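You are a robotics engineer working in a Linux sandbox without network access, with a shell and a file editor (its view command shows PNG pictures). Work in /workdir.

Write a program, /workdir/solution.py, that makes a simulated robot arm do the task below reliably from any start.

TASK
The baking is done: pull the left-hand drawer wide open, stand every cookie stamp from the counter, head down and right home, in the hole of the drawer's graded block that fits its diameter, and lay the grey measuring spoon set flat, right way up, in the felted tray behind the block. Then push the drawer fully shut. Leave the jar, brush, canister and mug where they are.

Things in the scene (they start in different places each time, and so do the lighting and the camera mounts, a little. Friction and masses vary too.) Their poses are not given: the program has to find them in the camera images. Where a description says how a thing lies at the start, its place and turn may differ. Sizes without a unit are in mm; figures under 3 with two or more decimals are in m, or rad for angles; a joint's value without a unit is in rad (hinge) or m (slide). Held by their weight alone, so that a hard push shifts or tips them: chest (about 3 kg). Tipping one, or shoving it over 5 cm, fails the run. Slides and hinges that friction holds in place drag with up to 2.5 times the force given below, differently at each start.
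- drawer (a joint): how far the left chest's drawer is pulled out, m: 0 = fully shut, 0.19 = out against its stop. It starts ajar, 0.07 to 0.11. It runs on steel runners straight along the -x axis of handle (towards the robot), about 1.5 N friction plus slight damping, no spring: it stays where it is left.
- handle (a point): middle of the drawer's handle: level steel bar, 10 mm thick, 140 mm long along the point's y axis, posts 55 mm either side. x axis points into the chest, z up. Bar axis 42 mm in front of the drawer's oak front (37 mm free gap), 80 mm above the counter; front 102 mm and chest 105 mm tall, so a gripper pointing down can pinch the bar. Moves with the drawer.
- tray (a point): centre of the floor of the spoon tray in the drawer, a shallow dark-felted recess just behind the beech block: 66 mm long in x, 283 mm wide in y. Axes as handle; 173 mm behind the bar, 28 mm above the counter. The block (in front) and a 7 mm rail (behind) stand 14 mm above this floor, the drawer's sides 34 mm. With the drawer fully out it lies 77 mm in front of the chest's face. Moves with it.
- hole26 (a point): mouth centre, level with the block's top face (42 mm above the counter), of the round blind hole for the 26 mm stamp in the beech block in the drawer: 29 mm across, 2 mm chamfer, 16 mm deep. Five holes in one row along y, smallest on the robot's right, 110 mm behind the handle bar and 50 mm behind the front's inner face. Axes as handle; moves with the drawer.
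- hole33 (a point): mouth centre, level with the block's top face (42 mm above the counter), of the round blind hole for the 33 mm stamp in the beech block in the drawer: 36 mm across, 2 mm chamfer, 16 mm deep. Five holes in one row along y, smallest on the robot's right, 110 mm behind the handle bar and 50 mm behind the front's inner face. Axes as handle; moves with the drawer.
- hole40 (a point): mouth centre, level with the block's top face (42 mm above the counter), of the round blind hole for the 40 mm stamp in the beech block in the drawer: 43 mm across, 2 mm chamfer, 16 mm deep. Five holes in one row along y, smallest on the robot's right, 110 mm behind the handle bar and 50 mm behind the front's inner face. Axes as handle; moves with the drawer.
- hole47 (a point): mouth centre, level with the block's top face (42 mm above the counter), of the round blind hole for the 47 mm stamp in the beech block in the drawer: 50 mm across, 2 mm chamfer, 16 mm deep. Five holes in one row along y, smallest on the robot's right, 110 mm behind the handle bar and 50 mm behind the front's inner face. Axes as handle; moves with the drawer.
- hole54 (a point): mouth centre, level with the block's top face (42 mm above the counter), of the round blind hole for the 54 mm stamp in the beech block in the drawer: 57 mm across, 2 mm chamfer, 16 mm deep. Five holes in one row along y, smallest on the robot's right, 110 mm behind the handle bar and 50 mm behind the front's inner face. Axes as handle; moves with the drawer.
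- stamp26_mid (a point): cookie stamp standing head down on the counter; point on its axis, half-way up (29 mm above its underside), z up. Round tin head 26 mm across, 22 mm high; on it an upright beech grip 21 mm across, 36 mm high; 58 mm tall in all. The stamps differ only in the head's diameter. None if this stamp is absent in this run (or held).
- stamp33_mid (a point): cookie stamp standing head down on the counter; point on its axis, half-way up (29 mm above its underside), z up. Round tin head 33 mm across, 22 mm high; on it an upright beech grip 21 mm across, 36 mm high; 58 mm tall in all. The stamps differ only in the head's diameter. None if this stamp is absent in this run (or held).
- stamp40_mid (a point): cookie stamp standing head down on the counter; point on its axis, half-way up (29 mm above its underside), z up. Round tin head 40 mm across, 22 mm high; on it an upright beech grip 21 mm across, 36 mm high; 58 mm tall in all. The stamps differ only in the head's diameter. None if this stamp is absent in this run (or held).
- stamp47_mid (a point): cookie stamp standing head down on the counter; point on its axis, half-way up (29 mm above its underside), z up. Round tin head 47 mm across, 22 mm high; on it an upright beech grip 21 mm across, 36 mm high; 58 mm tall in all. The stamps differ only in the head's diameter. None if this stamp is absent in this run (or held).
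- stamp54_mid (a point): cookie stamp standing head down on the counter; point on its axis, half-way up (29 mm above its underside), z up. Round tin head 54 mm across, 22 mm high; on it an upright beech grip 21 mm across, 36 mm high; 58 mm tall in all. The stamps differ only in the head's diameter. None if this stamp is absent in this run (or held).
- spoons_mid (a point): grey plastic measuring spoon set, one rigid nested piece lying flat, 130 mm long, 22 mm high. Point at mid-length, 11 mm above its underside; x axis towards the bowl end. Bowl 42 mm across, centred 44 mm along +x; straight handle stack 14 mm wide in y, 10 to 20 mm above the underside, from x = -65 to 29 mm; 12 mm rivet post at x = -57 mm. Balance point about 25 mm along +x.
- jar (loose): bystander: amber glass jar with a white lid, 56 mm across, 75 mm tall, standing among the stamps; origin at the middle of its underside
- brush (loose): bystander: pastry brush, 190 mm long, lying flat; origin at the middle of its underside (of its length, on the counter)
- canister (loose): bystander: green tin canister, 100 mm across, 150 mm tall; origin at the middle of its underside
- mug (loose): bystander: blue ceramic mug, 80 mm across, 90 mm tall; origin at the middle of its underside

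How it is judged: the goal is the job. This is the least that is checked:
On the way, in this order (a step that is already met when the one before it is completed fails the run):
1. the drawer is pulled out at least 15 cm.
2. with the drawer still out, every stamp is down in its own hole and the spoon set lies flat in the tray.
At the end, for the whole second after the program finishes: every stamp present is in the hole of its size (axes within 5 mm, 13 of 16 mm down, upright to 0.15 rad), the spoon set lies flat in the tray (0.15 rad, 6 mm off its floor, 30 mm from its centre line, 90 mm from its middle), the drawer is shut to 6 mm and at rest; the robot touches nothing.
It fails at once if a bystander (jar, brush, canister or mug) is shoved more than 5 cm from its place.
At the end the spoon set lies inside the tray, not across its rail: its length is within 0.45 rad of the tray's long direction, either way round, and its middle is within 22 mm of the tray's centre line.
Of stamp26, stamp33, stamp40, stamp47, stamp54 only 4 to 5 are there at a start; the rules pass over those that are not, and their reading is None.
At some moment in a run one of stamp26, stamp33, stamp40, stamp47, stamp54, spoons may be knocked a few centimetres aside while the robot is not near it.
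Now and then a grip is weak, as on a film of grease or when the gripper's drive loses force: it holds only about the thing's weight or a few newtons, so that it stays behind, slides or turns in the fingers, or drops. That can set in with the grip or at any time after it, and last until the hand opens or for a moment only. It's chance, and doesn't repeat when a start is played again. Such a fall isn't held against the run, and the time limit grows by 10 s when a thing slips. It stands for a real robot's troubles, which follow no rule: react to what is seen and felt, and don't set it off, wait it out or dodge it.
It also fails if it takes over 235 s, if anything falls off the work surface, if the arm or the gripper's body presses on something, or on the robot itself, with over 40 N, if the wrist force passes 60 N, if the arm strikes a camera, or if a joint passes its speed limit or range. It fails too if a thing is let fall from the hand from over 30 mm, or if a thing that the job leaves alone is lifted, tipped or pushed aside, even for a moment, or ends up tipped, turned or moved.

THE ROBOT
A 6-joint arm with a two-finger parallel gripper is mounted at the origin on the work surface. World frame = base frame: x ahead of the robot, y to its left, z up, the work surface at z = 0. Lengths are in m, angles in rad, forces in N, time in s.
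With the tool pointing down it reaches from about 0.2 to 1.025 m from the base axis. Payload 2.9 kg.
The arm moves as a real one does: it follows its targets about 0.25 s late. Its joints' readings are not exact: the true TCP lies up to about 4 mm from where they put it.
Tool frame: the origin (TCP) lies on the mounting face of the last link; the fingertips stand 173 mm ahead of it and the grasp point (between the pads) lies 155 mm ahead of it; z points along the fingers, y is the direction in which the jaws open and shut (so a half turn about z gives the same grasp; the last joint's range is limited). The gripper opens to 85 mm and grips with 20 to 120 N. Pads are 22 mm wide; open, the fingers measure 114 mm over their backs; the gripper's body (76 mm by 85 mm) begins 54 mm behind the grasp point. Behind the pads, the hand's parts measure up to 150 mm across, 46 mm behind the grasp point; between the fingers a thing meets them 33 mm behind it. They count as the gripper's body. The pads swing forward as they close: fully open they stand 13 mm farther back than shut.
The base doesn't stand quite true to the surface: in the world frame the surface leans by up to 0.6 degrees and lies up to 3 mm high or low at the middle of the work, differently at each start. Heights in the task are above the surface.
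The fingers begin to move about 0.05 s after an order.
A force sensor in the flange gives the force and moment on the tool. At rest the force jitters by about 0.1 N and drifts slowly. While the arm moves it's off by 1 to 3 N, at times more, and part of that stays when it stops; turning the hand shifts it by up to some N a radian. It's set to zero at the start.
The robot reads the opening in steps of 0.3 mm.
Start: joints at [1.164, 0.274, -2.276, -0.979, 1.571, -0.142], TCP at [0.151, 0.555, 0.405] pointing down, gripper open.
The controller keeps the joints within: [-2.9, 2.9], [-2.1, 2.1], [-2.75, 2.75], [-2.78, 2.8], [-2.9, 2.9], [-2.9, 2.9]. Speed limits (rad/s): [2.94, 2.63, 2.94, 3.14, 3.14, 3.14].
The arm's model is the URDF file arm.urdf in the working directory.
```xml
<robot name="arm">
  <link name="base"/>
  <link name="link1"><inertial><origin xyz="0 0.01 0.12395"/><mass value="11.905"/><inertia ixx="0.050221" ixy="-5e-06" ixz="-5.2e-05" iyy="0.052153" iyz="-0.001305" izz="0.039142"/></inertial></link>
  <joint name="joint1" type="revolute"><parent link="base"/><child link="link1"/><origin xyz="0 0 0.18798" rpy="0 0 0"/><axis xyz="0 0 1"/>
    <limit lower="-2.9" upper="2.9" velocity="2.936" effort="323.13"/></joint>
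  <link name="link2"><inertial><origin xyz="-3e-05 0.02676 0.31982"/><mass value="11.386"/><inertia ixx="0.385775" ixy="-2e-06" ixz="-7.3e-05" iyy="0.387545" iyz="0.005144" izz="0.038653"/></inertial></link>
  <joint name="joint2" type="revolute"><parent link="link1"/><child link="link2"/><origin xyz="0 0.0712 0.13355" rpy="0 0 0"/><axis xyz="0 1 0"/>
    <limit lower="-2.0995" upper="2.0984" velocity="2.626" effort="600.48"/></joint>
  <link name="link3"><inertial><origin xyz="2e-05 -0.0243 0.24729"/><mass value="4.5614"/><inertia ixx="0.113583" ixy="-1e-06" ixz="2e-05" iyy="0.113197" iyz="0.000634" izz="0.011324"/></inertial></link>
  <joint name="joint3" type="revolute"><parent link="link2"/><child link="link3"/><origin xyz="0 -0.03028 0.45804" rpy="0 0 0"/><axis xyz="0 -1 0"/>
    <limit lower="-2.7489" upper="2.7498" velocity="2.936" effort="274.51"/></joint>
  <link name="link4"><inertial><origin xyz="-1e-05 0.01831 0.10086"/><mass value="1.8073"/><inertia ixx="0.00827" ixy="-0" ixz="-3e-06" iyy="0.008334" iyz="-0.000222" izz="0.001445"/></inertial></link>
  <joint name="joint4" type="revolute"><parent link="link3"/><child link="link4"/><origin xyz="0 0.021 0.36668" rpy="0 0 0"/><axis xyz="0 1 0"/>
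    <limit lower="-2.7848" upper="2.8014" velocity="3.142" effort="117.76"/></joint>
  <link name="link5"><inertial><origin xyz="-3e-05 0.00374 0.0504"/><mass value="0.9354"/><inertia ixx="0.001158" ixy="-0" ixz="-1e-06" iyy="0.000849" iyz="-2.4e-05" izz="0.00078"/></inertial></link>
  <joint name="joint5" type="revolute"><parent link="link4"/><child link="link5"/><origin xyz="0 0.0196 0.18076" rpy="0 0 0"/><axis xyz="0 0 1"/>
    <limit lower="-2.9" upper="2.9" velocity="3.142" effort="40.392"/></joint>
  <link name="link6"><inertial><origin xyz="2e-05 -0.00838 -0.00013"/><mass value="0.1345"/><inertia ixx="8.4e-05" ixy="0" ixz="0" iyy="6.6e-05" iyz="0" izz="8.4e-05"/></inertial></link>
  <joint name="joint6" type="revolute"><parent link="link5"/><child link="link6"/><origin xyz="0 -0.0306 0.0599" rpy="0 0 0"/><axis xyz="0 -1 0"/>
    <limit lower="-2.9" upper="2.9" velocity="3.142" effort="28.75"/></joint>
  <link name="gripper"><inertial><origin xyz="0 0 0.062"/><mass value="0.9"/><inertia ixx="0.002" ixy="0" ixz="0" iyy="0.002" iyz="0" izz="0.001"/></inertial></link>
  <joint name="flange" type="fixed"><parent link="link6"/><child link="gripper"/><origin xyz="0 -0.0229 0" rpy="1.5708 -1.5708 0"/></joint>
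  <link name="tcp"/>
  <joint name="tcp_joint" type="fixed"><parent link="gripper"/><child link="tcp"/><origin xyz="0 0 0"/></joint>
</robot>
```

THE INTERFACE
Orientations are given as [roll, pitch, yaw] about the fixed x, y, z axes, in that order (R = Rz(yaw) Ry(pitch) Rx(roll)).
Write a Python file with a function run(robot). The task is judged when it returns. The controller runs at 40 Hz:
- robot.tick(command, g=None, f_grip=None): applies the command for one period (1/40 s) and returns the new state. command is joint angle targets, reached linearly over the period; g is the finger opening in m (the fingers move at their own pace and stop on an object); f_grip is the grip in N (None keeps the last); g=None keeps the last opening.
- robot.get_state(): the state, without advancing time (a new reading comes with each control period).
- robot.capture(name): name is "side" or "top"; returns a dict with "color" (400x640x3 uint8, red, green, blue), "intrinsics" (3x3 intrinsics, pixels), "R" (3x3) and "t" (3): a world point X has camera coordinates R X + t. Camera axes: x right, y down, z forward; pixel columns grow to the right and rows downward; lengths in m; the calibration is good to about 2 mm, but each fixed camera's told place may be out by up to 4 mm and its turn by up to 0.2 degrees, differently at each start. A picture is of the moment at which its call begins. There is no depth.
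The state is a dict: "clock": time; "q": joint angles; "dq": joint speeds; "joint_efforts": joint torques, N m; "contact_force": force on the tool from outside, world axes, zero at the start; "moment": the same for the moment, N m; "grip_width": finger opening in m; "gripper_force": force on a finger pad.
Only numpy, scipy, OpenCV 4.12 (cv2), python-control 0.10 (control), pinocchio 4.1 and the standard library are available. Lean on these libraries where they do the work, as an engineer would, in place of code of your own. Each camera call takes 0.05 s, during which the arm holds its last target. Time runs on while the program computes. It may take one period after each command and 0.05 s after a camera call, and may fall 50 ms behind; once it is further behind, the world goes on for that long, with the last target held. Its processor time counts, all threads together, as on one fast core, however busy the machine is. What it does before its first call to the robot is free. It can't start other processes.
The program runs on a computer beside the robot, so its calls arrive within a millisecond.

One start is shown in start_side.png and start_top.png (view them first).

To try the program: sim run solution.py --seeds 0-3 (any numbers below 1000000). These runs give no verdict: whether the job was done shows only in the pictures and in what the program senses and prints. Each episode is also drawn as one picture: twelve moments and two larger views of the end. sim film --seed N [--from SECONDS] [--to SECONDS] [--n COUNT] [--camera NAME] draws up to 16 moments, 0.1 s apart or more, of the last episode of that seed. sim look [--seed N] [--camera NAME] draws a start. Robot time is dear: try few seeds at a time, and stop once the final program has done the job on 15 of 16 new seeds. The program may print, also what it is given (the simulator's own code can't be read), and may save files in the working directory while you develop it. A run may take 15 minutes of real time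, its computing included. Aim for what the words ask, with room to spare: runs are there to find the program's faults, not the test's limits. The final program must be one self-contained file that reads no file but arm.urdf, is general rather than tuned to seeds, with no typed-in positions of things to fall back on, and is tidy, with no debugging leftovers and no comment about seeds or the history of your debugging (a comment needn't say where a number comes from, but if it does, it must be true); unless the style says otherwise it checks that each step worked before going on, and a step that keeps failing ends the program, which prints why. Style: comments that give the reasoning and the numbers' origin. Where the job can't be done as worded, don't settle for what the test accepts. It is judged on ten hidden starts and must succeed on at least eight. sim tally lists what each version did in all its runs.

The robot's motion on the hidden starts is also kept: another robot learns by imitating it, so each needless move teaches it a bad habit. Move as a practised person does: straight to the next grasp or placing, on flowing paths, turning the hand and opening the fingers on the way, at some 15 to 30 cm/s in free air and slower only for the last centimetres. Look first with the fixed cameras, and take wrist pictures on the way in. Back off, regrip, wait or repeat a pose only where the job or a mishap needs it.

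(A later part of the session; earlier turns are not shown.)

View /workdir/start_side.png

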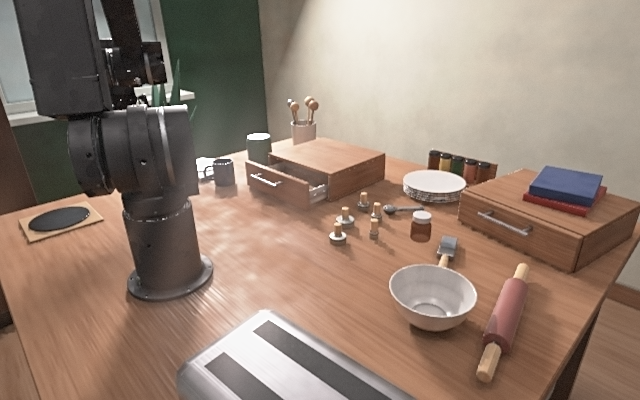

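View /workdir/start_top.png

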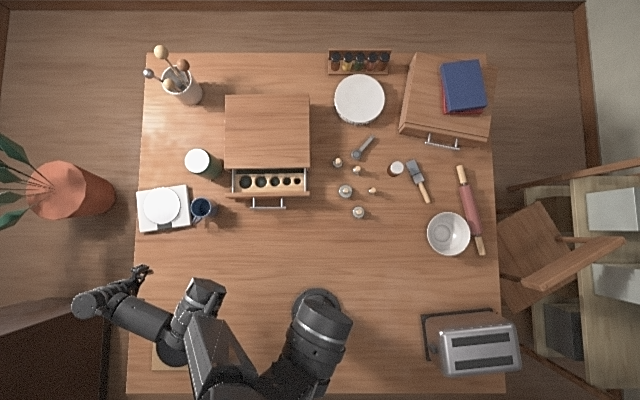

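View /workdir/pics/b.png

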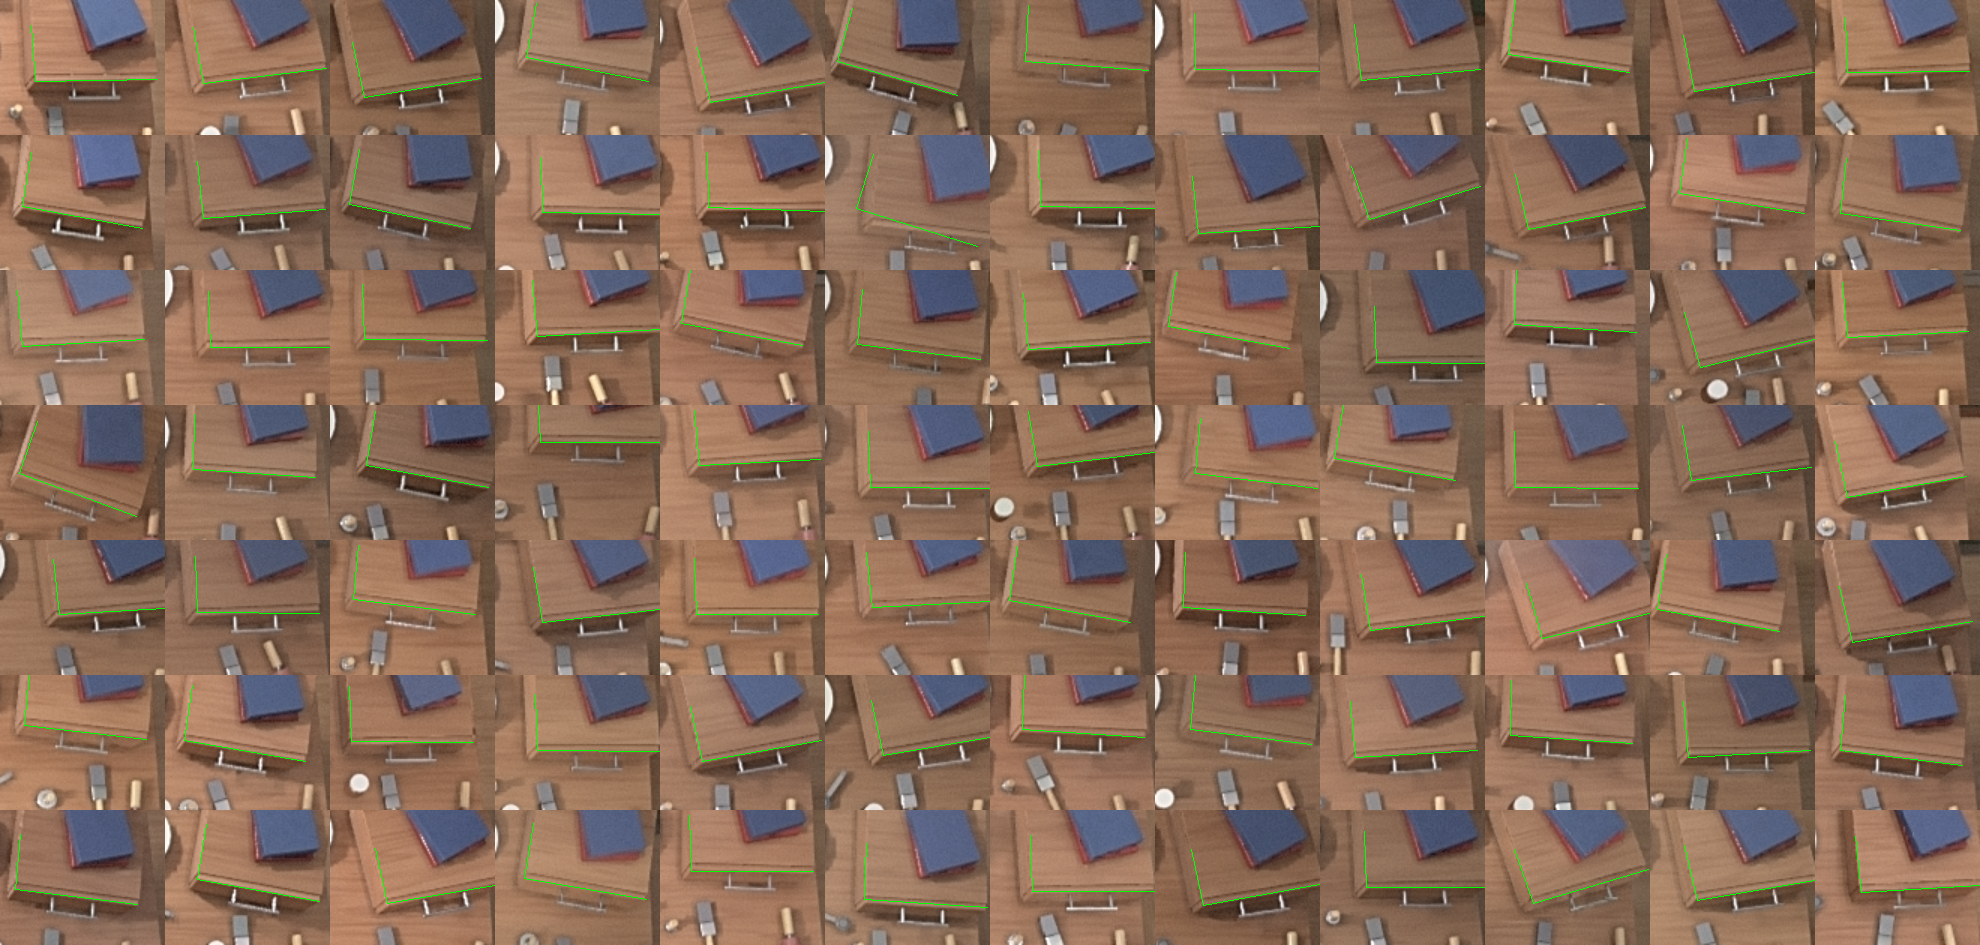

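```bash
cd /workdir && sed -n '58,$p' dev/d_job.py | head -420
```

```bash
cd /workdir && sed -n '478,$p' dev/d_job.py
```

```text
        rows = self.tip_basis(hole) / pads_at_hole - (self.tip_basis(stamp) / pads).real
        start = self.tip.mean
        for row, surprise, noise in zip(parts(rows), parts(miss / pads_at_hole), (0.0015, 0.001)):
            self.tip.learn(row, surprise - row @ (self.tip.mean - start), noise)


# ----------------------------------------------------------------------------- scene

def is_stamp(fit, tolerance=1500):
    """An upright stamp fits its model, and its grip is paler than the wood but not white.

    In the pictures `paler` is over 0.3 for a stamp, even in shade, and under 0.15 for wood.
    """
    paler = fit.shade[0] / fit.shade[-1] - 1 + fit.grey[0]
    return paler > 0.22 and fit.shade[0] > fit.shade[-1] and fit.grey[0] < 0.7 and fit.cost < tolerance


SPOON = "spoon set"
CROWDED = 3000  # an unknown neighbour in its window doubles the cost of a stamp's fit


class Scene:
    """Where things are, in the camera's frame.  A thing is a stamp's size, or SPOON."""

    def __init__(self, view):
        self.drawer = find_drawer(view)
        self.shut = Frame(self.drawer.world(find_opening(view, self.drawer)), self.drawer.yaw)
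        self.jar, self.spoon, self.crockery = find_jar(view), find_spoon(view), find_crockery(view)
        if self.spoon is None:
            raise Failure("the spoon set is not to be seen")
        self.standing = {}  # size: place, of the stamps upright on the counter
        self.missing = {}   # thing: where it was last known to be
        self.seated = set()
        self.laid = None    # the spoon set's frame within the drawer
        self.count_stamps(view)
        self.sizes = set(self.standing)
        self.backdrop = Backdrop(view, self.discs(but="jar"))

    @property
    def drawn(self):
        return -self.shut.local(self.drawer.at).real

    def hole(self, size):
        return self.drawer.world(1j * HOLE_Y[size])

    def floor(self, at):
        """The height on which a thing that falls at a place comes to rest."""
        p = self.drawer.local(at)
        if abs(p.imag) > 0.15 or p.real < FRONT_OUTER_X:
            return 0
        if p.real > FRONT_INNER_X + self.drawn:
            return CHEST_TOP
        return BLOCK_TOP if p.real < TRAY_X - 0.033 else TRAY_FLOOR

    def discs(self, but=None):
        """The discs (centre, height, radius) that loose things cover in a picture."""
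        stamps = [(s, at, 0) for s, at in self.standing.items()]
        stamps += [(s, self.hole(s), HOLE_FLOOR) for s in self.seated]
        discs = [("jar", self.jar, JAR_TOP, 0.028)]
        discs += [(s, at, base + HEAD_TOP, s / 2e3) for s, at, base in stamps]
        if self.spoon:
            discs += [(SPOON, self.spoon.world(x), 0.018, 0.007) for x in np.arange(-0.06, 0.03, 0.01)]
            discs += [(SPOON, self.spoon.world(0.044), 0.018, 0.021)]
        return [disc for thing, *disc in discs if thing != but]

    def outline(self, thing):
        """Points round a thing on the counter that must be in sight for it to be fitted."""
        if thing == SPOON:
            return self.spoon.world(grid(-0.075, 0.076, -0.025, 0.026, 0.025)[:, ::2].ravel())
        return self.standing[thing] + 0.03 * turn(np.arange(12) * np.pi / 6)

    def in_sight(self, view, thing):
        return not view.sample(view.hidden, self.outline(thing), 0.03).any()

    def count_stamps(self, view):
        """Find the stamps, and give them the distinct sizes that fit them best."""
        # Beyond 0.76 m stands the other chest, whose corners can look like a small stamp.
        blobs = [(at, across) for at, across in find_blobs(view, self.discs())
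                 if self.drawer.local(at).imag < -FRONT_HALF and abs(at) < 0.76]
        fits = [fit_stamp(view, at, max(26, across - 6), self.discs()
                          + [(o, HEAD_TOP, d / 2e3) for o, d in blobs if o != at], measure=True)
                for at, across in blobs]
        fits = sorted((f for f in fits if is_stamp(f) and f.shade[0] > 1.15 * f.shade[-1]),
                      key=lambda f: f.diameter)
        if len(fits) < 4:
            raise Failure(f"only {len(fits)} stamps are to be seen")

        def mismatch(choice):  # a head under 23 mm cannot be told from the grip
            errors = [max(f.diameter, 23) - size for f, size in zip(*choice)]
            return np.sum(np.square(errors) - 60)

        fits, sizes = min(((f, s) for n in (4, 5) for f in combinations(fits, n)
                           for s in combinations(SIZES, n)), key=mismatch)
        self.measured = np.array([f.diameter for f in fits])
        self.standing = {s: f.at for s, f in zip(sizes, fits)}
        self.standing = {s: self.refit(view, s, at).at for s, at in self.standing.items()}

    def refit(self, view, size, guess, **how):
        return fit_stamp(view, guess, size, self.discs(but=size), **how)

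    def follow_drawer(self, view):
        """Track the open drawer, and check that the stamps in it still look seated."""
        frame = track_drawer(view, self.drawer)
        if frame is None and not self.seated and view.sees(self.drawer.world(0.04), 0.11):
            frame = find_drawer(view)  # it has not followed the hand
        if frame is None:
            return
        self.drawer = frame
        for size in list(self.seated):
            if view.sees(self.hole(size), 0.012, 0.084) and not holds_stamp(view, frame, size):
                self.seated.remove(size)
                self.missing[size] = self.hole(size)
        if not self.missing and not self.laid:
            self.backdrop.renew(view, frame)

    def update(self, view):
        """Follow up whatever is in sight; returns the things that have moved."""
        moved = set()
        if self.spoon and self.in_sight(view, SPOON):
            was, self.spoon = self.spoon, fit_spoon(view, self.spoon) or find_spoon(view)
            if self.spoon is None:
                self.missing[SPOON] = was.at
            if not self.spoon or abs(self.spoon.world(0.06) - was.world(0.06)) > 0.004:
                moved.add(SPOON)
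        fits = {s: self.refit(view, s, at) for s, at in self.standing.items() if self.in_sight(view, s)}
        for size in sorted(fits, key=lambda s: is_stamp(fits[s], CROWDED)):  # the gone ones first
            fit, at = fits[size], self.standing[size]
            if not is_stamp(fit, CROWDED):
                fit = min((self.refit(view, size, b) for b, _ in find_blobs(view, self.discs(but=size))
                           if abs(b - at) < 0.1 and self.floor(b) == 0),
                          key=lambda f: (not is_stamp(f, CROWDED), f.cost), default=fit)
            elif not is_stamp(fit):
                fit = self.refit(view, size, at)
            if not is_stamp(fit, CROWDED):
                self.missing[size] = self.standing.pop(size)
                moved.add(size)
            elif abs(fit.at - at) > 0.004:
                self.standing[size] = fit.at
                moved.add(size)
            else:  # the light changes as the arm moves, so views are averaged
                self.standing[size] = at + 0.25 * (fit.at - at)
        shuffled = sorted(moved & set(self.standing))
        if len(shuffled) > 1:  # one may have taken another's place
            fits = [self.refit(view, s, self.standing[s], measure=True) for s in shuffled]
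            self.standing.update(zip(shuffled, (f.at for f in sorted(fits, key=lambda f: f.diameter))))
        self.follow_drawer(view)
        return moved

    def search(self, view, thing):
        """How a missing thing lies (an Astray or a Frame), or None if it is not in sight."""
        comparison, found = Comparison(view, self.backdrop, self.discs()), []
        for u, v in comparison.changes(self.missing[thing]):
            floor = self.floor(view.point(u, v, BLOCK_TOP))
            at = view.point(u, v, floor + 0.025)
            found.append(comparison.spoon(at, floor) if thing == SPOON
                         else comparison.stamp(thing, at, floor))
        best, saved = max(found, key=lambda f: f[1], default=(None, 0))
        return best if saved > 500 and view.sees(best.at, 0.03) else None

    def in_tray(self, spoon):
        ends = self.drawer.local(spoon.world(np.array([-0.06, 0.06]))) - TRAY_X
        return abs(ends.real).max() < 0.022 and abs(ends.imag).max() < 0.135

    def check_spoon(self, view):
        """The spoon set counts as missing unless it is seen in the tray."""
        at = self.drawer.world(self.laid.at)
        spoon, saved = Comparison(view, self.backdrop, []).spoon(
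            at, TRAY_FLOOR, self.drawer.yaw + self.laid.yaw)
        print("   check", np.round((spoon.at - at) * 1e3, 1), round(saved), round(spoon.yaw - self.drawer.yaw, 2))
        if saved < 300 or not self.in_tray(spoon):
            self.laid, self.missing[SPOON] = None, at

    def obstacles(self, but=None):
        """Upright prisms for everything that the hand could meet."""
        drawer = self.drawer
        things = [box(self.shut, FRONT_INNER_X, 0.3, -0.17, 0.17, CHEST_TOP),
                  box(drawer, FRONT_OUTER_X, FRONT_INNER_X, -FRONT_HALF, FRONT_HALF, FRONT_TOP),
                  box(drawer, BAR_X - 0.005, BAR_X + 0.005, -0.07, 0.07, BAR_Z + 0.005),
                  box(drawer, FRONT_INNER_X, 0.2, -0.155, -0.1415, SIDE_TOP),
                  box(drawer, FRONT_INNER_X, 0.2, 0.1415, 0.155, SIDE_TOP),
                  box(drawer, FRONT_INNER_X, TRAY_X - 0.033, -0.15, 0.15, BLOCK_TOP),
                  pillar(self.jar, 0.028, JAR_TOP)]
        things += [pillar(at, radius, BOWL_TOP) for at, radius in self.crockery]
        stamps = [(s, at, 0) for s, at in self.standing.items() if s != but]
        stamps += [(s, self.hole(s), HOLE_FLOOR) for s in self.seated]
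        for size, at, base in stamps:
            things += [pillar(at, size / 2e3, base + HEAD_TOP),
                       pillar(at, GRIP_RADIUS, base + STAMP_TOP)]
        if self.spoon and but != SPOON:
            things.append(box(self.spoon, -0.065, 0.065, -0.021, 0.021, 0.022))
        return things + [pillar(at, 0.04, self.floor(at) + STAMP_TOP) for at in self.missing.values()]


# ------------------------------------------------------------------------------- job

STAMP_GRASP_Z = 0.052  # fingertips 12 mm clear of the head, 24 mm of pad on the grip
HOLE_OPENING = 0.029   # 4 mm a side: enough to let go, little enough for the drawer
SPOON_HOLDS = (0.006, -0.015, -0.035)  # the first is as near its balance point as the bowl allows
WIDE_OPEN = 0.172      # the hand over the tray then clears the chest's face
INSERT_SPEED = 0.024   # the arm stops within 3 mm from this
TOUCH_SPEED = 0.018    # meeting the rigid counter takes about 1.7 N per mm/s
Grasp = namedtuple("Grasp", "yaw hole_yaw tilt opening score")


def pads(yaw):
    """Unit vector along the pads' width."""
    return 1j * turn(yaw)


def wrist_allows(yaw, at):
    """The last joint stands at about bearing - yaw - 1.75 rad, and ends at 2.9 rad."""
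    return abs(np.angle(at) - yaw - 1.75) < 2.5


def within_reach(at, z, yaw, towards):
    """The most upright pose at a place that the arm can take, leaning `towards`."""
    for lean in np.arange(0, 0.6, 0.02):
        pose = make_pose(at, z, yaw, lean * towards / abs(towards))
        if reachable(pose):
            return pose
    raise Failure(f"the place ({at.real:.2f}, {at.imag:.2f}) is too near the base to reach")


def name(thing):
    return thing if thing == SPOON else f"{thing} mm stamp"


class Job:
    def __init__(self, robot):
        self.robot, self.arm, self.to_arm = robot, Arm(robot), HandEye()
        self.slope = Estimate([0.008, 0.008])  # of the counter: 0.6 degrees and joint errors
        self.tries = Counter()
        self.camera = self.look(3)
        self.scene = Scene(self.camera)
        self.middle = (self.scene.drawer.at + np.mean(list(self.scene.standing.values()))) / 2
        self.say(f"stamps {sorted(self.scene.standing)}, measured {self.scene.measured.round(1)}")

    def say(self, text):
        print(f"{self.arm.clock:5.1f} s  {text}")

    def attempt(self, step, limit=5):
        self.tries[step] += 1
        if self.tries[step] > limit:
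            raise Failure(f"{limit} tries were not enough to {step}")

    def look(self, shots=1):
        """Take pictures, mask the arm in them and check the hand against the camera."""
        cap = self.arm.tool().act(np.array([0, 0, -GRASP_DEPTH - CAP_HEIGHT]))
        view = View([self.robot.capture("top") for _ in range(shots)])
        balls, felt = self.arm.balls(), complex(*cap[:2])
        view.hide(balls[balls[:, 2] > cap[2] + 0.1])
        if on_counter(felt) and view.sees(felt, 0.02, cap[2]) and abs(lean_of(self.arm.pose)) < 0.25:
            seen = find_cap(view, felt - self.to_arm.cap_offset(felt), cap[2])
            if seen is not None:
                self.to_arm.learn_cap(seen, felt)
        view.hide(balls)
        return view

    def survey(self):
        view = self.look()
        self.seen = {s for s in [*self.scene.standing] + [SPOON] * bool(self.scene.spoon) if self.scene.in_sight(view, s)}
        moved = self.scene.update(view)
        if moved:
            self.say("moved: " + ", ".join(map(name, moved)))
        return moved

    # ---- moving

    def obstacles(self, but=None):
        return [(self.to_arm(at), *rest) for at, *rest in self.scene.obstacles(but)]

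    def counter_z(self, at):
        """The counter's height; its slope is taken about the middle of the work."""
        return parts(at - self.middle) @ self.slope.mean

    def nearest_yaw(self, yaw, at):
        """Of a grasp and its half turn, the one that needs less turning."""
        options = [y for y in yaw + np.pi * np.arange(-3, 4) if wrist_allows(y, at)]
        return min(options, key=lambda y: abs(y - self.arm.pose[3]))

    def guard(self, zone=0.0, limit=3.0):
        """A stop condition: a force step within `zone` of the goal, or any hard knock."""
        arm, start, calm = self.arm, self.arm.clock, []

        def stop(left):
            if left >= zone:
                wrench = arm.wrench(1, 2)
                hard = max(abs(wrench[2]), abs(sideways(wrench))) > 9
                return hard and arm.clock > start + 0.35 and "knock"
            if not calm:
                calm.append(arm.wrench(1, 6))
            step = arm.wrench() - calm[0]
            calm[0] = calm[0] + 0.1 * step
            return max(step[2], abs(sideways(step))) > limit and "touch"
        return stop

    def shift(self, across=0j, up=0.0, **how):
        pose = self.arm.pose
        return self.arm.follow(line(pose, pose + make_pose(across, up, 0)), **how)

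    def reach(self, goal, opening, guard, but=None, **how):
        """Go to a pose with an empty hand, setting the fingers once they are clear."""
        arm, start = self.arm, self.arm.pose

        def stop(left):
            if np.linalg.norm((arm.pose - start)[:3]) > 0.035 or left < 0.05:
                arm.opening = opening
            return guard(left)

        balls = hand_balls(max(opening, arm.width))
        path = plan_arch(start, goal, balls, self.obstacles(but), (0.028, 0.028 * (goal[2] < 0.15)))
        # A leaning hand draws back along its fingers, lest they hook what is between them.
        risen = np.clip(np.maximum.accumulate(path[:, 2]) - start[2], 0, 0.028)
        path[:, :2] += np.outer(risen * np.clip(np.linspace(2, -0.5, len(path)), 0, 1), start[4:])
        return arm.follow(path, stop=stop, **how)

    def carry(self, goal, load, guard, creep, **how):
        """Take a held thing, given as balls in the world, to a pose.

        Returns "lost", or what `guard` said over the goal.  A thing that may have slid or
        turned in the fingers is carried on higher, and let down slowly from higher up.
        """
        arm, start, held = self.arm, self.arm.pose, self.arm.width
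        tool, sag, sagged = arm.tool(), 0.010, False

        def stop(left):
            if arm.width < held - 0.006:
                return "lost"
            if arm.state["gripper_force"] < arm.grip / 2 and left > 0.08 and not sagged:
                return "weak"
            return guard(left)

        while True:
            balls = np.vstack([hand_balls(held)]
                              + [(*tool.actInv(b[:3] - [0, 0, sag]), b[3]) for b in load])
            path = plan_arch(arm.pose, goal, balls, self.obstacles(), (0.022, 0.025 + sag))
            verdict = arm.follow(path, creep=(creep[0] + 0.02 * sagged, creep[1]), stop=stop, **how)
            if arm.width < held - 0.006:
                return "lost"
            if verdict != "weak" and (verdict != "knock" or abs(place_of(arm.pose - goal)) < 0.008):
                return verdict
            self.say("the grip has gone weak" if verdict == "weak" else "the load has struck something")
            self.attempt("carry a thing safely", 8)
            if verdict == "weak" and np.linalg.norm((arm.pose - start)[:3]) < 0.025:
                arm.follow(line(arm.pose, start), 0.05, (0.01, 0.02), self.guard(1, 5))
                arm.release(held + 0.014)  # it is barely off the counter, so take hold anew
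                arm.follow(line(arm.pose, start))
                arm.squeeze()
            else:
                sag, sagged = sag + 0.025, True

    def watch(self, thing, aim):
        """A glance for `follow`: a last look at a thing, before the arm comes to hide it."""
        first, outline, margins = aim(), self.scene.outline(thing), deque([0.0], maxlen=2)

        def due(left):
            margins.append(self.camera.margin(self.arm.balls(), outline))
            soon = margins[1] + 2 * (margins[1] - margins[0])
            return margins[1] > 0.004 and (left < 0.16 or soon < 0.008)

        def glance():
            if thing in self.survey() or self.scene.missing or self.scene.drawn < WIDE_OPEN:
                self.attempt("reach a thing before it moves", 12)
                return None
            print("   glance", thing, thing in self.seen, round(abs(place_of(self.arm.pose) - first), 3))
            return aim() - first
        return due, glance

    def close_on(self, width):
        """Grip, looking round while the fingers close; whether `width` is between them."""
        arm = self.arm
        arm.opening = 0
        arm.tick()
        self.scene.follow_drawer(self.look())
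        arm.squeeze()
        return abs(arm.width + 0.0013 - width) < 0.003  # the pads give by 1.3 mm

    # ---- the drawer

    def open_drawer(self):
        """Draw the drawer out to just short of its stop, the jaws loosely round the bar.

        A hard pinch would lift the light chest, since the counter is not quite level.
        Near the base the hand must lean about the bar; beyond 0.22 rad its knuckle
        would meet the drawer's front.
        """
        arm, scene = self.arm, self.scene
        self.attempt("open the drawer", 4)
        drawer, axis = scene.drawer, turn(scene.drawer.yaw)
        yaw = self.nearest_yaw(drawer.yaw, drawer.at)

        def on_bar(side, pull, lean):  # fingertips 11 mm below the bar's axis
            at = self.to_arm(drawer.world(complex(BAR_X - pull, side)))
            return make_pose(at + 0.007 * lean * axis, BAR_Z + TIP_DEPTH - 0.011, yaw, lean * axis)

        grips = ([(0, lean) for lean in np.arange(0, 0.13, 0.03)]
                 + [(0.03, lean) for lean in np.arange(0.12, 0.225, 0.025)])
        side, pull, lean = next(((side, pull, lean)
                                 for pull in np.arange(STROKE - 0.004 - scene.drawn, 0.01, -0.005)
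                                 for side, lean in grips if reachable(on_bar(side, pull, lean))),
                                (0, 0, 0))
        if not pull:  # the bar is out of reach, but the front's rim is 60 mm farther off
            self.slide_front(scene.drawn + 0.004 - STROKE)
            return
        first_lean = 0 if reachable(on_bar(side, 0, 0)) else lean / 2
        goal = on_bar(side, 0, first_lean)

        def glance():
            self.look()
            return place_of(on_bar(side, 0, first_lean) - goal)

        if self.reach(goal, 0.028, self.guard(0.03, 5), creep=(0.012, 0.06), glance=(lambda left: left < 0.11, glance)):
            self.say("the fingers met something at the handle")
            self.shift(0j, 0.04)
            return
        arm.opening = 0.0115
        arm.wait(0.1)
        self.look()
        arm.follow(line(arm.pose, on_bar(side, pull + 0.001, lean)), 0.15, (0.006, 0.03),
                   lambda left: abs(sideways(arm.wrench(1, 2))) > 10 and left < pull - 0.01,
```

```text
                   acceleration=0.25)
        bar = place_of(arm.pose) - self.to_arm(drawer.at) + drawer.at
        scene.drawer = Frame(drawer.world(drawer.local(bar).real - BAR_X), drawer.yaw)
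        arm.release(0.018)
        self.say(f"handle drawn out to {scene.drawn * 1e3:.0f} mm")

    def slide_front(self, distance, ready=lambda: True):
        """Slide the drawer in (or out, if negative) with closed fingers on its front's rim.

        `ready` may call it off once the fingers are in place.  Returns what stopped them.
        """
        arm, scene = self.arm, self.scene
        drawer, way = scene.drawer, np.sign(distance)
        axis, face = turn(drawer.yaw), FRONT_OUTER_X if way > 0 else FRONT_INNER_X
        at = self.to_arm(drawer.world(face - way * 0.018))  # 7 mm clear of the 22 mm pads
        yaw = self.nearest_yaw(drawer.yaw + np.pi / 2, at)
        start, end = (within_reach(at + d * axis, FRONT_TOP + 0.002, yaw, axis)
                      for d in (0, distance + way * 0.007))
        if self.reach(start, 0, self.guard(0.02, 5), creep=(0.01, 0.08)) or not ready():
            return "off"
        hit = arm.follow(line(start, end), 0.17, (0.018, 0.02), self.guard(0.016, 4),
                         acceleration=0.25)
        slid = ((complex(*arm.tool().translation[:2]) - at) / axis).real - way * 0.007
        scene.drawer = Frame(drawer.world(slid), drawer.yaw)
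        arm.follow([arm.pose + make_pose(-way * back * axis, up, 0)
                    for back, up in ((0, 0), (0.004, 0.002), (0.007, 0.012), (0.008, 0.045))])
        return hit

    def shut_drawer(self):
        """Push until the front is felt to meet the chest where the pictures put that."""
        scene = self.scene
        self.attempt("shut the drawer", 4)

        def all_stowed():
            if scene.drawn > WIDE_OPEN:
                view = self.look()
                scene.follow_drawer(view)
                scene.check_spoon(view)
            return not scene.missing

        hit = self.slide_front(scene.drawn + 0.008, all_stowed)
        self.say(f"shut: {hit} {scene.drawn * 1e3:.1f}")
        if hit in ("touch", "knock") and scene.drawn < 0.008:
            return True
        if hit is None:  # still no resistance: the chest stands farther off than was seen
            scene.shut = Frame(scene.drawer.world(0.008), scene.drawer.yaw)
        elif hit != "off":
            self.say("the drawer jams")
            self.open_drawer()
        return False

    # ---- the stamps

    def plan_grasp(self, size):
        """Headings at the stamp and at its hole with room for the hand and little turning.

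        A tilt about the jaws' line, kept from pick to place, brings near places in reach.
        """
        at, hole = self.to_arm(self.scene.standing[size]), self.to_arm(self.scene.hole(size))
        obstacles, now = self.obstacles(but=size), self.arm.pose[3]
        yaws = now + np.arange(-12, 13) * np.pi / 12

        def cramping(at, z, tilt, opening, room):
            poses = np.array([make_pose(at, z, yaw, tilt * pads(yaw)) for yaw in yaws])
            usable = reachable(poses) & wrist_allows(yaws, at)
            lack = np.maximum(room - clearance(poses, hand_balls(opening), obstacles), 0)
            return np.where(usable, (lack / 0.004) ** 2, np.inf)

        best = Grasp(0, 0, 0, 0, np.inf)
        for tilt in (0, 0.06, -0.06, 0.12, -0.12, 0.2, -0.2, 0.3, -0.3):
            if best.score < 8 * abs(tilt):
                break
            place = cramping(hole, STAMP_GRASP_Z + HOLE_FLOOR, tilt, HOLE_OPENING, 0.009)
            for opening, penalty in ((0.042, 0), (0.034, 1)):
                pick = cramping(at, STAMP_GRASP_Z, tilt, opening, 0.013) + 0.5 * abs(yaws - now)
                score = (pick[:, None] + place + 0.6 * abs(yaws[:, None] - yaws)
                         + 8 * abs(tilt) + penalty)
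                i, j = np.unravel_index(score.argmin(), score.shape)
                if score[i, j] < best.score:
                    best = Grasp(yaws[i], yaws[j], tilt, opening, score[i, j])
        if best.score == np.inf:
            raise Failure(f"the {name(size)} is out of reach")
        return best

    def stow_stamp(self, size):
        arm, scene = self.arm, self.scene
        grasp = self.plan_grasp(size)

        def stamp():
            return self.to_arm(scene.standing[size])

        goal = make_pose(stamp(), STAMP_GRASP_Z, grasp.yaw, grasp.tilt * pads(grasp.yaw))
        hit = self.reach(goal, grasp.opening, self.guard(0.04, 4), size, creep=(0.006, 0.04),
                         glance=self.watch(size, stamp))
        if hit == "changed":
            return
        self.attempt(f"seat the {name(size)}")
        if hit or not self.close_on(2 * GRIP_RADIUS):
            self.say(f"the {name(size)} is not where it was seen ({hit})")
            arm.release(grasp.opening)
            scene.missing[size] = scene.standing.pop(size)
            return

        tool, seen = arm.tool(), scene.standing.pop(size)
        hand = complex(*tool.translation[:2])

        def along_pads():  # the jaws centre the stamp between them, but not along the pads
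            return ((self.to_arm(seen) - hand) / pads(grasp.yaw)).real

        def aim():
            return self.to_arm(scene.hole(size)) - along_pads() * pads(grasp.hole_yaw)

        first, foot = aim(), hand + along_pads() * pads(grasp.yaw)
        step = parts(first - hand)
        seat_z = tool.translation[2] + HOLE_FLOOR + step @ self.slope.mean
        doubt = self.slope.doubt(step)
        slow = BLOCK_TOP - HOLE_FLOOR + 0.007 + doubt  # time to settle above the mouth
        guard = self.guard()

        def glance():
            self.look()
            return aim() - first

        hit = self.carry(make_pose(first, seat_z, grasp.hole_yaw, grasp.tilt * pads(grasp.hole_yaw)),
                         stamp_balls(size, foot), lambda left: "there" if left < slow else guard(left),
                         creep=(slow, INSERT_SPEED), glance=(lambda left: left < 0.13, glance))
        if hit == "knock":  # it hangs low, and has met the block early
            self.shift(0j, 0.010)
            arm.wait(0.25)
        z = hit != "lost" and self.press_home(seat_z, doubt, tool.actInv(np.array([*parts(foot), 0])))
        if z:
            miss = complex(*arm.tool().translation[:2]) - aim()
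            self.slope.learn(step, z - seat_z, 0.001)
            self.to_arm.learn_seat(seen, pads(grasp.yaw), first, pads(grasp.hole_yaw), miss)
            arm.release(HOLE_OPENING)
            scene.seated.add(size)
            self.say(f"{size} mm stamp seated, {miss * 1e3:.1f} {(z - seat_z) * 1e3:.1f} pressed {self.pressed} {np.round(grasp, 2)}")
        elif arm.width < 0.012:
            self.say(f"the {name(size)} slipped from the fingers")
            scene.missing[size] = place_of(arm.pose)
        else:
            self.say(f"the {name(size)} does not go in")
            if size + 7 in set(SIZES) - scene.sizes:  # so it is a size larger
                scene.sizes ^= {size, size + 7}
                size += 7
            self.set_down(size, 0)

    def press_home(self, seat_z, doubt, foot):
        """Lower the held stamp into its hole; the hand's height once it is home, or None.

        Inside the bore the hand gives way to sideways force.  If the head bears on the
        rim it is slid towards the hole, and failing that lifted and tried where the hole
        most likely is.  `foot` is the middle of its underside in the tool's frame.
        """
        arm = self.arm
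        spots = place_of(arm.pose) + grid(-0.012, 0.0121, -0.012, 0.0121, 0.0005)
        belief = (1 + (abs(spots - place_of(arm.pose)) / 0.004) ** 2) ** -2.5
        calm, first_touch, inside = arm.wrench(1, 6), None, False
        lever = arm.tool().rotation @ (foot + [0, 0, GRASP_DEPTH])
        self.pressed = 0
        for _ in range(5):
            visited, towards = [], 0j
            while len(visited) < 28:
                x, y, z = arm.tool().translation
                wrench = arm.wrench() - calm
                side = sideways(wrench)
                if arm.width < 0.012 or z < seat_z - 0.008 - 2 * doubt:
                    return None
                if wrench[2] > 1.5 or abs(side) > 0.4:
                    first_touch = first_touch or z
                else:
                    calm = calm + 0.1 * wrench
                if wrench[2] <= 3:
                    give = min(0.004 * max(0, abs(side) - 0.2), 0.008)
                    velocity = make_pose(give * turn(np.angle(side)), -INSERT_SPEED, 0)
                elif inside or z < seat_z + 0.005 or z < first_touch - 0.011:
                    return z
                else:  # the moment about the foot tells which side of the head bears
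                    visited.append(complex(x, y))
                    self.pressed += 1
                    wrench[3:] -= np.cross(lever, wrench[:3])
                    towards -= sideways(wrench)
                    speed = 0.008 * (2 < len(visited) < 22)
                    velocity = make_pose(speed * turn(np.angle(towards)), 0, 0)
                arm.tick(arm.pose + DT * velocity)
            belief *= np.exp(1.5 * np.cos(np.angle(spots - visited[-1]) - np.angle(towards)))
            belief *= 1 - 0.9 * np.exp(-(abs(spots[..., None] - visited).min(2) / 0.0022) ** 4)
            target = spots.flat[np.argmax(blur(belief, 3))]
            self.say(f"  blocked {(z - seat_z) * 1e3:.1f} first {(first_touch - seat_z) * 1e3:.1f} at {(visited[-1] - spots[24, 24]) * 1e3:.1f} towards {towards:.1f} next {(target - spots[24, 24]) * 1e3:.1f}")
            self.shift(0j, max(first_touch + 0.003, z + 0.005) - arm.pose[2])
            self.shift(target - place_of(arm.pose), speed=0.02)
            for _ in range(6):  # a wall beside the lifted head means it was in the hole
                arm.tick()
                inside |= abs(sideways(arm.wrench() - calm)) > 1.5 and abs(target - spots.mean()) < 0.007
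        return None

    # ---- the spoon set

    def stow_spoon(self, doubt=0.0):
        """`doubt` is how much higher it may lie than on the floor under it, after a fall."""
        arm, scene = self.arm, self.scene
        floor, opening = scene.floor(scene.spoon.at), 0.036
        yaw = self.nearest_yaw(scene.spoon.yaw + np.pi / 2, scene.spoon.at)

        def grasp(hold):  # the fingertips 8 mm up, midway in what the height's error allows
            at, along = self.to_arm(scene.spoon.world(hold)), turn(scene.spoon.yaw)
            z = floor + self.counter_z(at) + TIP_DEPTH + 0.008
            return within_reach(at, z, yaw, along * (at / along).real)

        room = clearance([grasp(x) for x in SPOON_HOLDS], hand_balls(opening), self.obstacles(SPOON))
        hold = SPOON_HOLDS[np.argmax(np.minimum(room, 0.006))]
        hit = self.reach(grasp(hold), opening, self.guard(0.03 + doubt), SPOON,
                         creep=(0.005 + doubt, TOUCH_SPEED),
                         glance=None if doubt else self.watch(SPOON, lambda: place_of(grasp(hold))))
        if hit == "changed":
            return
        self.attempt("lay the spoon set in the tray")
        if hit:
            self.shift(0j, 0.006)
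        held = hit != "knock" and self.close_on(0.014)
        spoon, scene.spoon = scene.spoon, None
        if not held:
            self.say("the spoon set is not where it was seen")
            arm.release(opening)
            scene.missing[SPOON] = spoon.at
            return

        hand, tray = arm.tool().translation, self.to_arm(scene.drawer.world(TRAY_X))
        tray_yaw = self.nearest_yaw(scene.drawer.yaw, tray)
        heading = spoon.yaw + tray_yaw - yaw
        height = min(hand[2] - floor - self.counter_z(spoon.at), TIP_DEPTH + 0.014)
        floor_z = self.counter_z(tray) + TRAY_FLOOR + height
        goal = make_pose(tray + hold * turn(heading), floor_z - 0.010, tray_yaw)
        load = np.array([(*parts(self.to_arm(spoon.world(x))), floor + 0.016, 0.02)
                         for x in np.linspace(-0.05, 0.045, 5)])
        hit = self.carry(goal, load, self.guard(0.024 + doubt), creep=(0.017 + doubt, INSERT_SPEED))
        self.say(f"spoon {hit} {(arm.tool().translation[2] - floor_z) * 1e3:.1f}")
        if hit != "lost":
            arm.release(0.026)
            scene.laid = Frame(TRAY_X, heading - scene.drawer.yaw)
            self.say("spoon set laid in the tray")
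        else:
            self.say("the spoon set slipped")
            scene.missing[SPOON] = place_of(arm.pose)

    # ---- mishaps

    def find(self, thing):
        """Swing the arm aside until the camera shows how a missing thing lies."""
        arm, scene = self.arm, self.scene
        self.attempt(f"recover the {name(thing)}", 6)
        lost = scene.missing[thing]
        side = 1 if scene.drawer.local(lost).imag < -FRONT_HALF else -1
        for swing in (0, 0.55 * side, -0.55 * side):
            if swing:
                at = 0.52 * turn(min(np.angle(lost) + swing, 0.8))
                self.reach(make_pose(at, 0.18, self.nearest_yaw(arm.pose[3], at)), 0.042, self.guard())
                arm.wait(0.15)
            elif abs(place_of(arm.pose) - lost) < 0.2:
                continue
            view = self.look(2)
            scene.follow_drawer(view)
            lying = scene.search(view, thing)
            if lying:
                del scene.missing[thing]
                return lying, view
        raise Failure(f"the {name(thing)} is nowhere to be seen")

    def recover(self, thing):
        scene = self.scene
        lying, view = self.find(thing)
        self.say(f"found {lying}")
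        if thing == SPOON and scene.in_tray(lying):
            scene.laid = Frame(scene.drawer.local(lying.at), lying.yaw - scene.drawer.yaw)
        elif thing == SPOON:
            scene.spoon = lying
            self.stow_spoon(0.035 * any(scene.floor(lying.world(x)) for x in (-0.075, 0, 0.075)))
        elif (abs(lying.at - scene.hole(thing)) < 0.008 and lying.tilt < 0.2
              and holds_stamp(view, scene.drawer, thing)):
            scene.seated.add(thing)
        elif lying.floor == 0 and lying.tilt < 0.35:
            scene.standing[thing] = scene.refit(view, thing, lying.at).at
            if len(scene.missing) == 0:
                self.stow_stamp(thing)
        else:
            self.stand_up(lying)

    def stand_up(self, stamp):
        """Fetch a stamp that has toppled or landed in the drawer, and stand it on the counter.

        A toppled one is gripped across its axis, so that leaning the hand rights it.  If
        there is no room for that it is gripped end to end and only moved into the open.
        """
        arm, size = self.arm, stamp.size
        x, y, z = stamp.point(0.044)
        at = self.to_arm(complex(x, y))
        z = self.counter_z(at) + max(z + 0.004, stamp.floor + TIP_DEPTH + 0.004)
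        if stamp.tilt < 0.35:
            yaws = [self.nearest_yaw(yaw, at) for yaw in np.arange(0, np.pi, np.pi / 12)]
        else:  # within the last joint's range; the jaws square up what is left
            middle = np.angle(at) - 1.75
            yaws = [middle + np.clip(wrap(stamp.heading + np.pi / 2 - middle), -2.7, 2.7)]
        options = [(within_reach(at, z, yaw, at), opening, stamp.tilt * (stamp.tilt >= 0.35))
                   for opening in (0.044, 0.034) for yaw in yaws]
        if stamp.tilt > 1:
            at = self.to_arm(stamp.at)
            options.append((within_reach(at, z, self.nearest_yaw(stamp.heading, at), at), 0.08, 0))
        goal, opening, tilt = max(options, key=lambda option: min(
            0.004, clearance(option[0] + [0, 0, 0.008, 0, 0, 0], hand_balls(option[1]), self.obstacles())[0]))
        hit = self.reach(goal, opening, self.guard(0.05), creep=(0.03, TOUCH_SPEED))
        if hit:
            self.shift(0j, 0.006)
        if hit != "knock":
            arm.squeeze()
        if hit == "knock" or arm.width < 0.012:
            arm.release(opening)
            self.scene.missing[size] = stamp.at
        else:
            self.set_down(size, tilt)

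    def set_down(self, size, tilt):
        """Put the held stamp on a free spot of the counter, undoing its tilt in the hand.

        The hand leans away from the base, by up to 1.3 rad, at which its body is still
        20 mm off the counter; from what tilt remains the stamp falls back onto its head.
        """
        arm, scene = self.arm, self.scene
        spots = scene.drawer.at.imag * 1j + grid(0.44, 0.6, -0.5, -0.2, 0.02).ravel()
        headings = np.angle(spots) - np.arcsin(0.0815 / abs(spots))
        poses = np.array([make_pose(at, 0.04, heading - np.pi / 2, min(tilt, 1.3) * turn(heading))
                          for at, heading in zip(spots, headings)])
        if not tilt:
            poses[:, 3] = [self.nearest_yaw(arm.pose[3], at) for at in spots]
        balls = np.vstack([hand_balls(0.06), (0, 0, 0, 0.05)])
        room = np.minimum(clearance(poses, balls, self.obstacles()), 0.03)
        goal = poses[np.argmax(room - 0.03 * abs(spots - place_of(arm.pose)) - ~reachable(poses))]
        goal[2] = 0.03 if tilt else TIP_DEPTH
        load = np.array([(*arm.tool().translation - [0, 0, 0.015], 0.04)])
        arm.grip = 20  # so that it gives in the fingers when it meets the counter
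        self.carry(goal, load, self.guard(0.055), (0.036 if tilt else 0.05, 0.025))
        arm.release(max(0.06, arm.width + 0.015))
        arm.grip = GRIP
        arm.wait(0.2)
        scene.missing[size] = place_of(arm.pose)

    def do(self):
        scene = self.scene
        self.open_drawer()
        self.survey()
        while True:
            if scene.missing:
                self.recover(max(scene.missing, key=lambda thing: 0 if thing == SPOON else thing))
            elif scene.drawn < WIDE_OPEN and (scene.standing or scene.spoon):
                self.open_drawer()
            elif scene.standing:
                self.stow_stamp(max(scene.standing))  # largest first: its hole is the farthest
            elif scene.spoon:
                self.stow_spoon()
            elif self.shut_drawer():
                self.say("the drawer is shut")
                return
            if not scene.missing and (scene.standing or scene.spoon):
                self.survey()


def stamp_balls(size, foot):
    """The lower rim of an upright stamp's head, as balls."""
    rim = foot + (size / 2e3 - 0.004) * turn(np.arange(10) * np.pi / 5)
    return np.array([(p.real, p.imag, 0.004, 0.004) for p in rim])


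def run(robot):
    try:
        Job(robot).do()
    except Failure as failure:
        print("Stopped:", failure)
```

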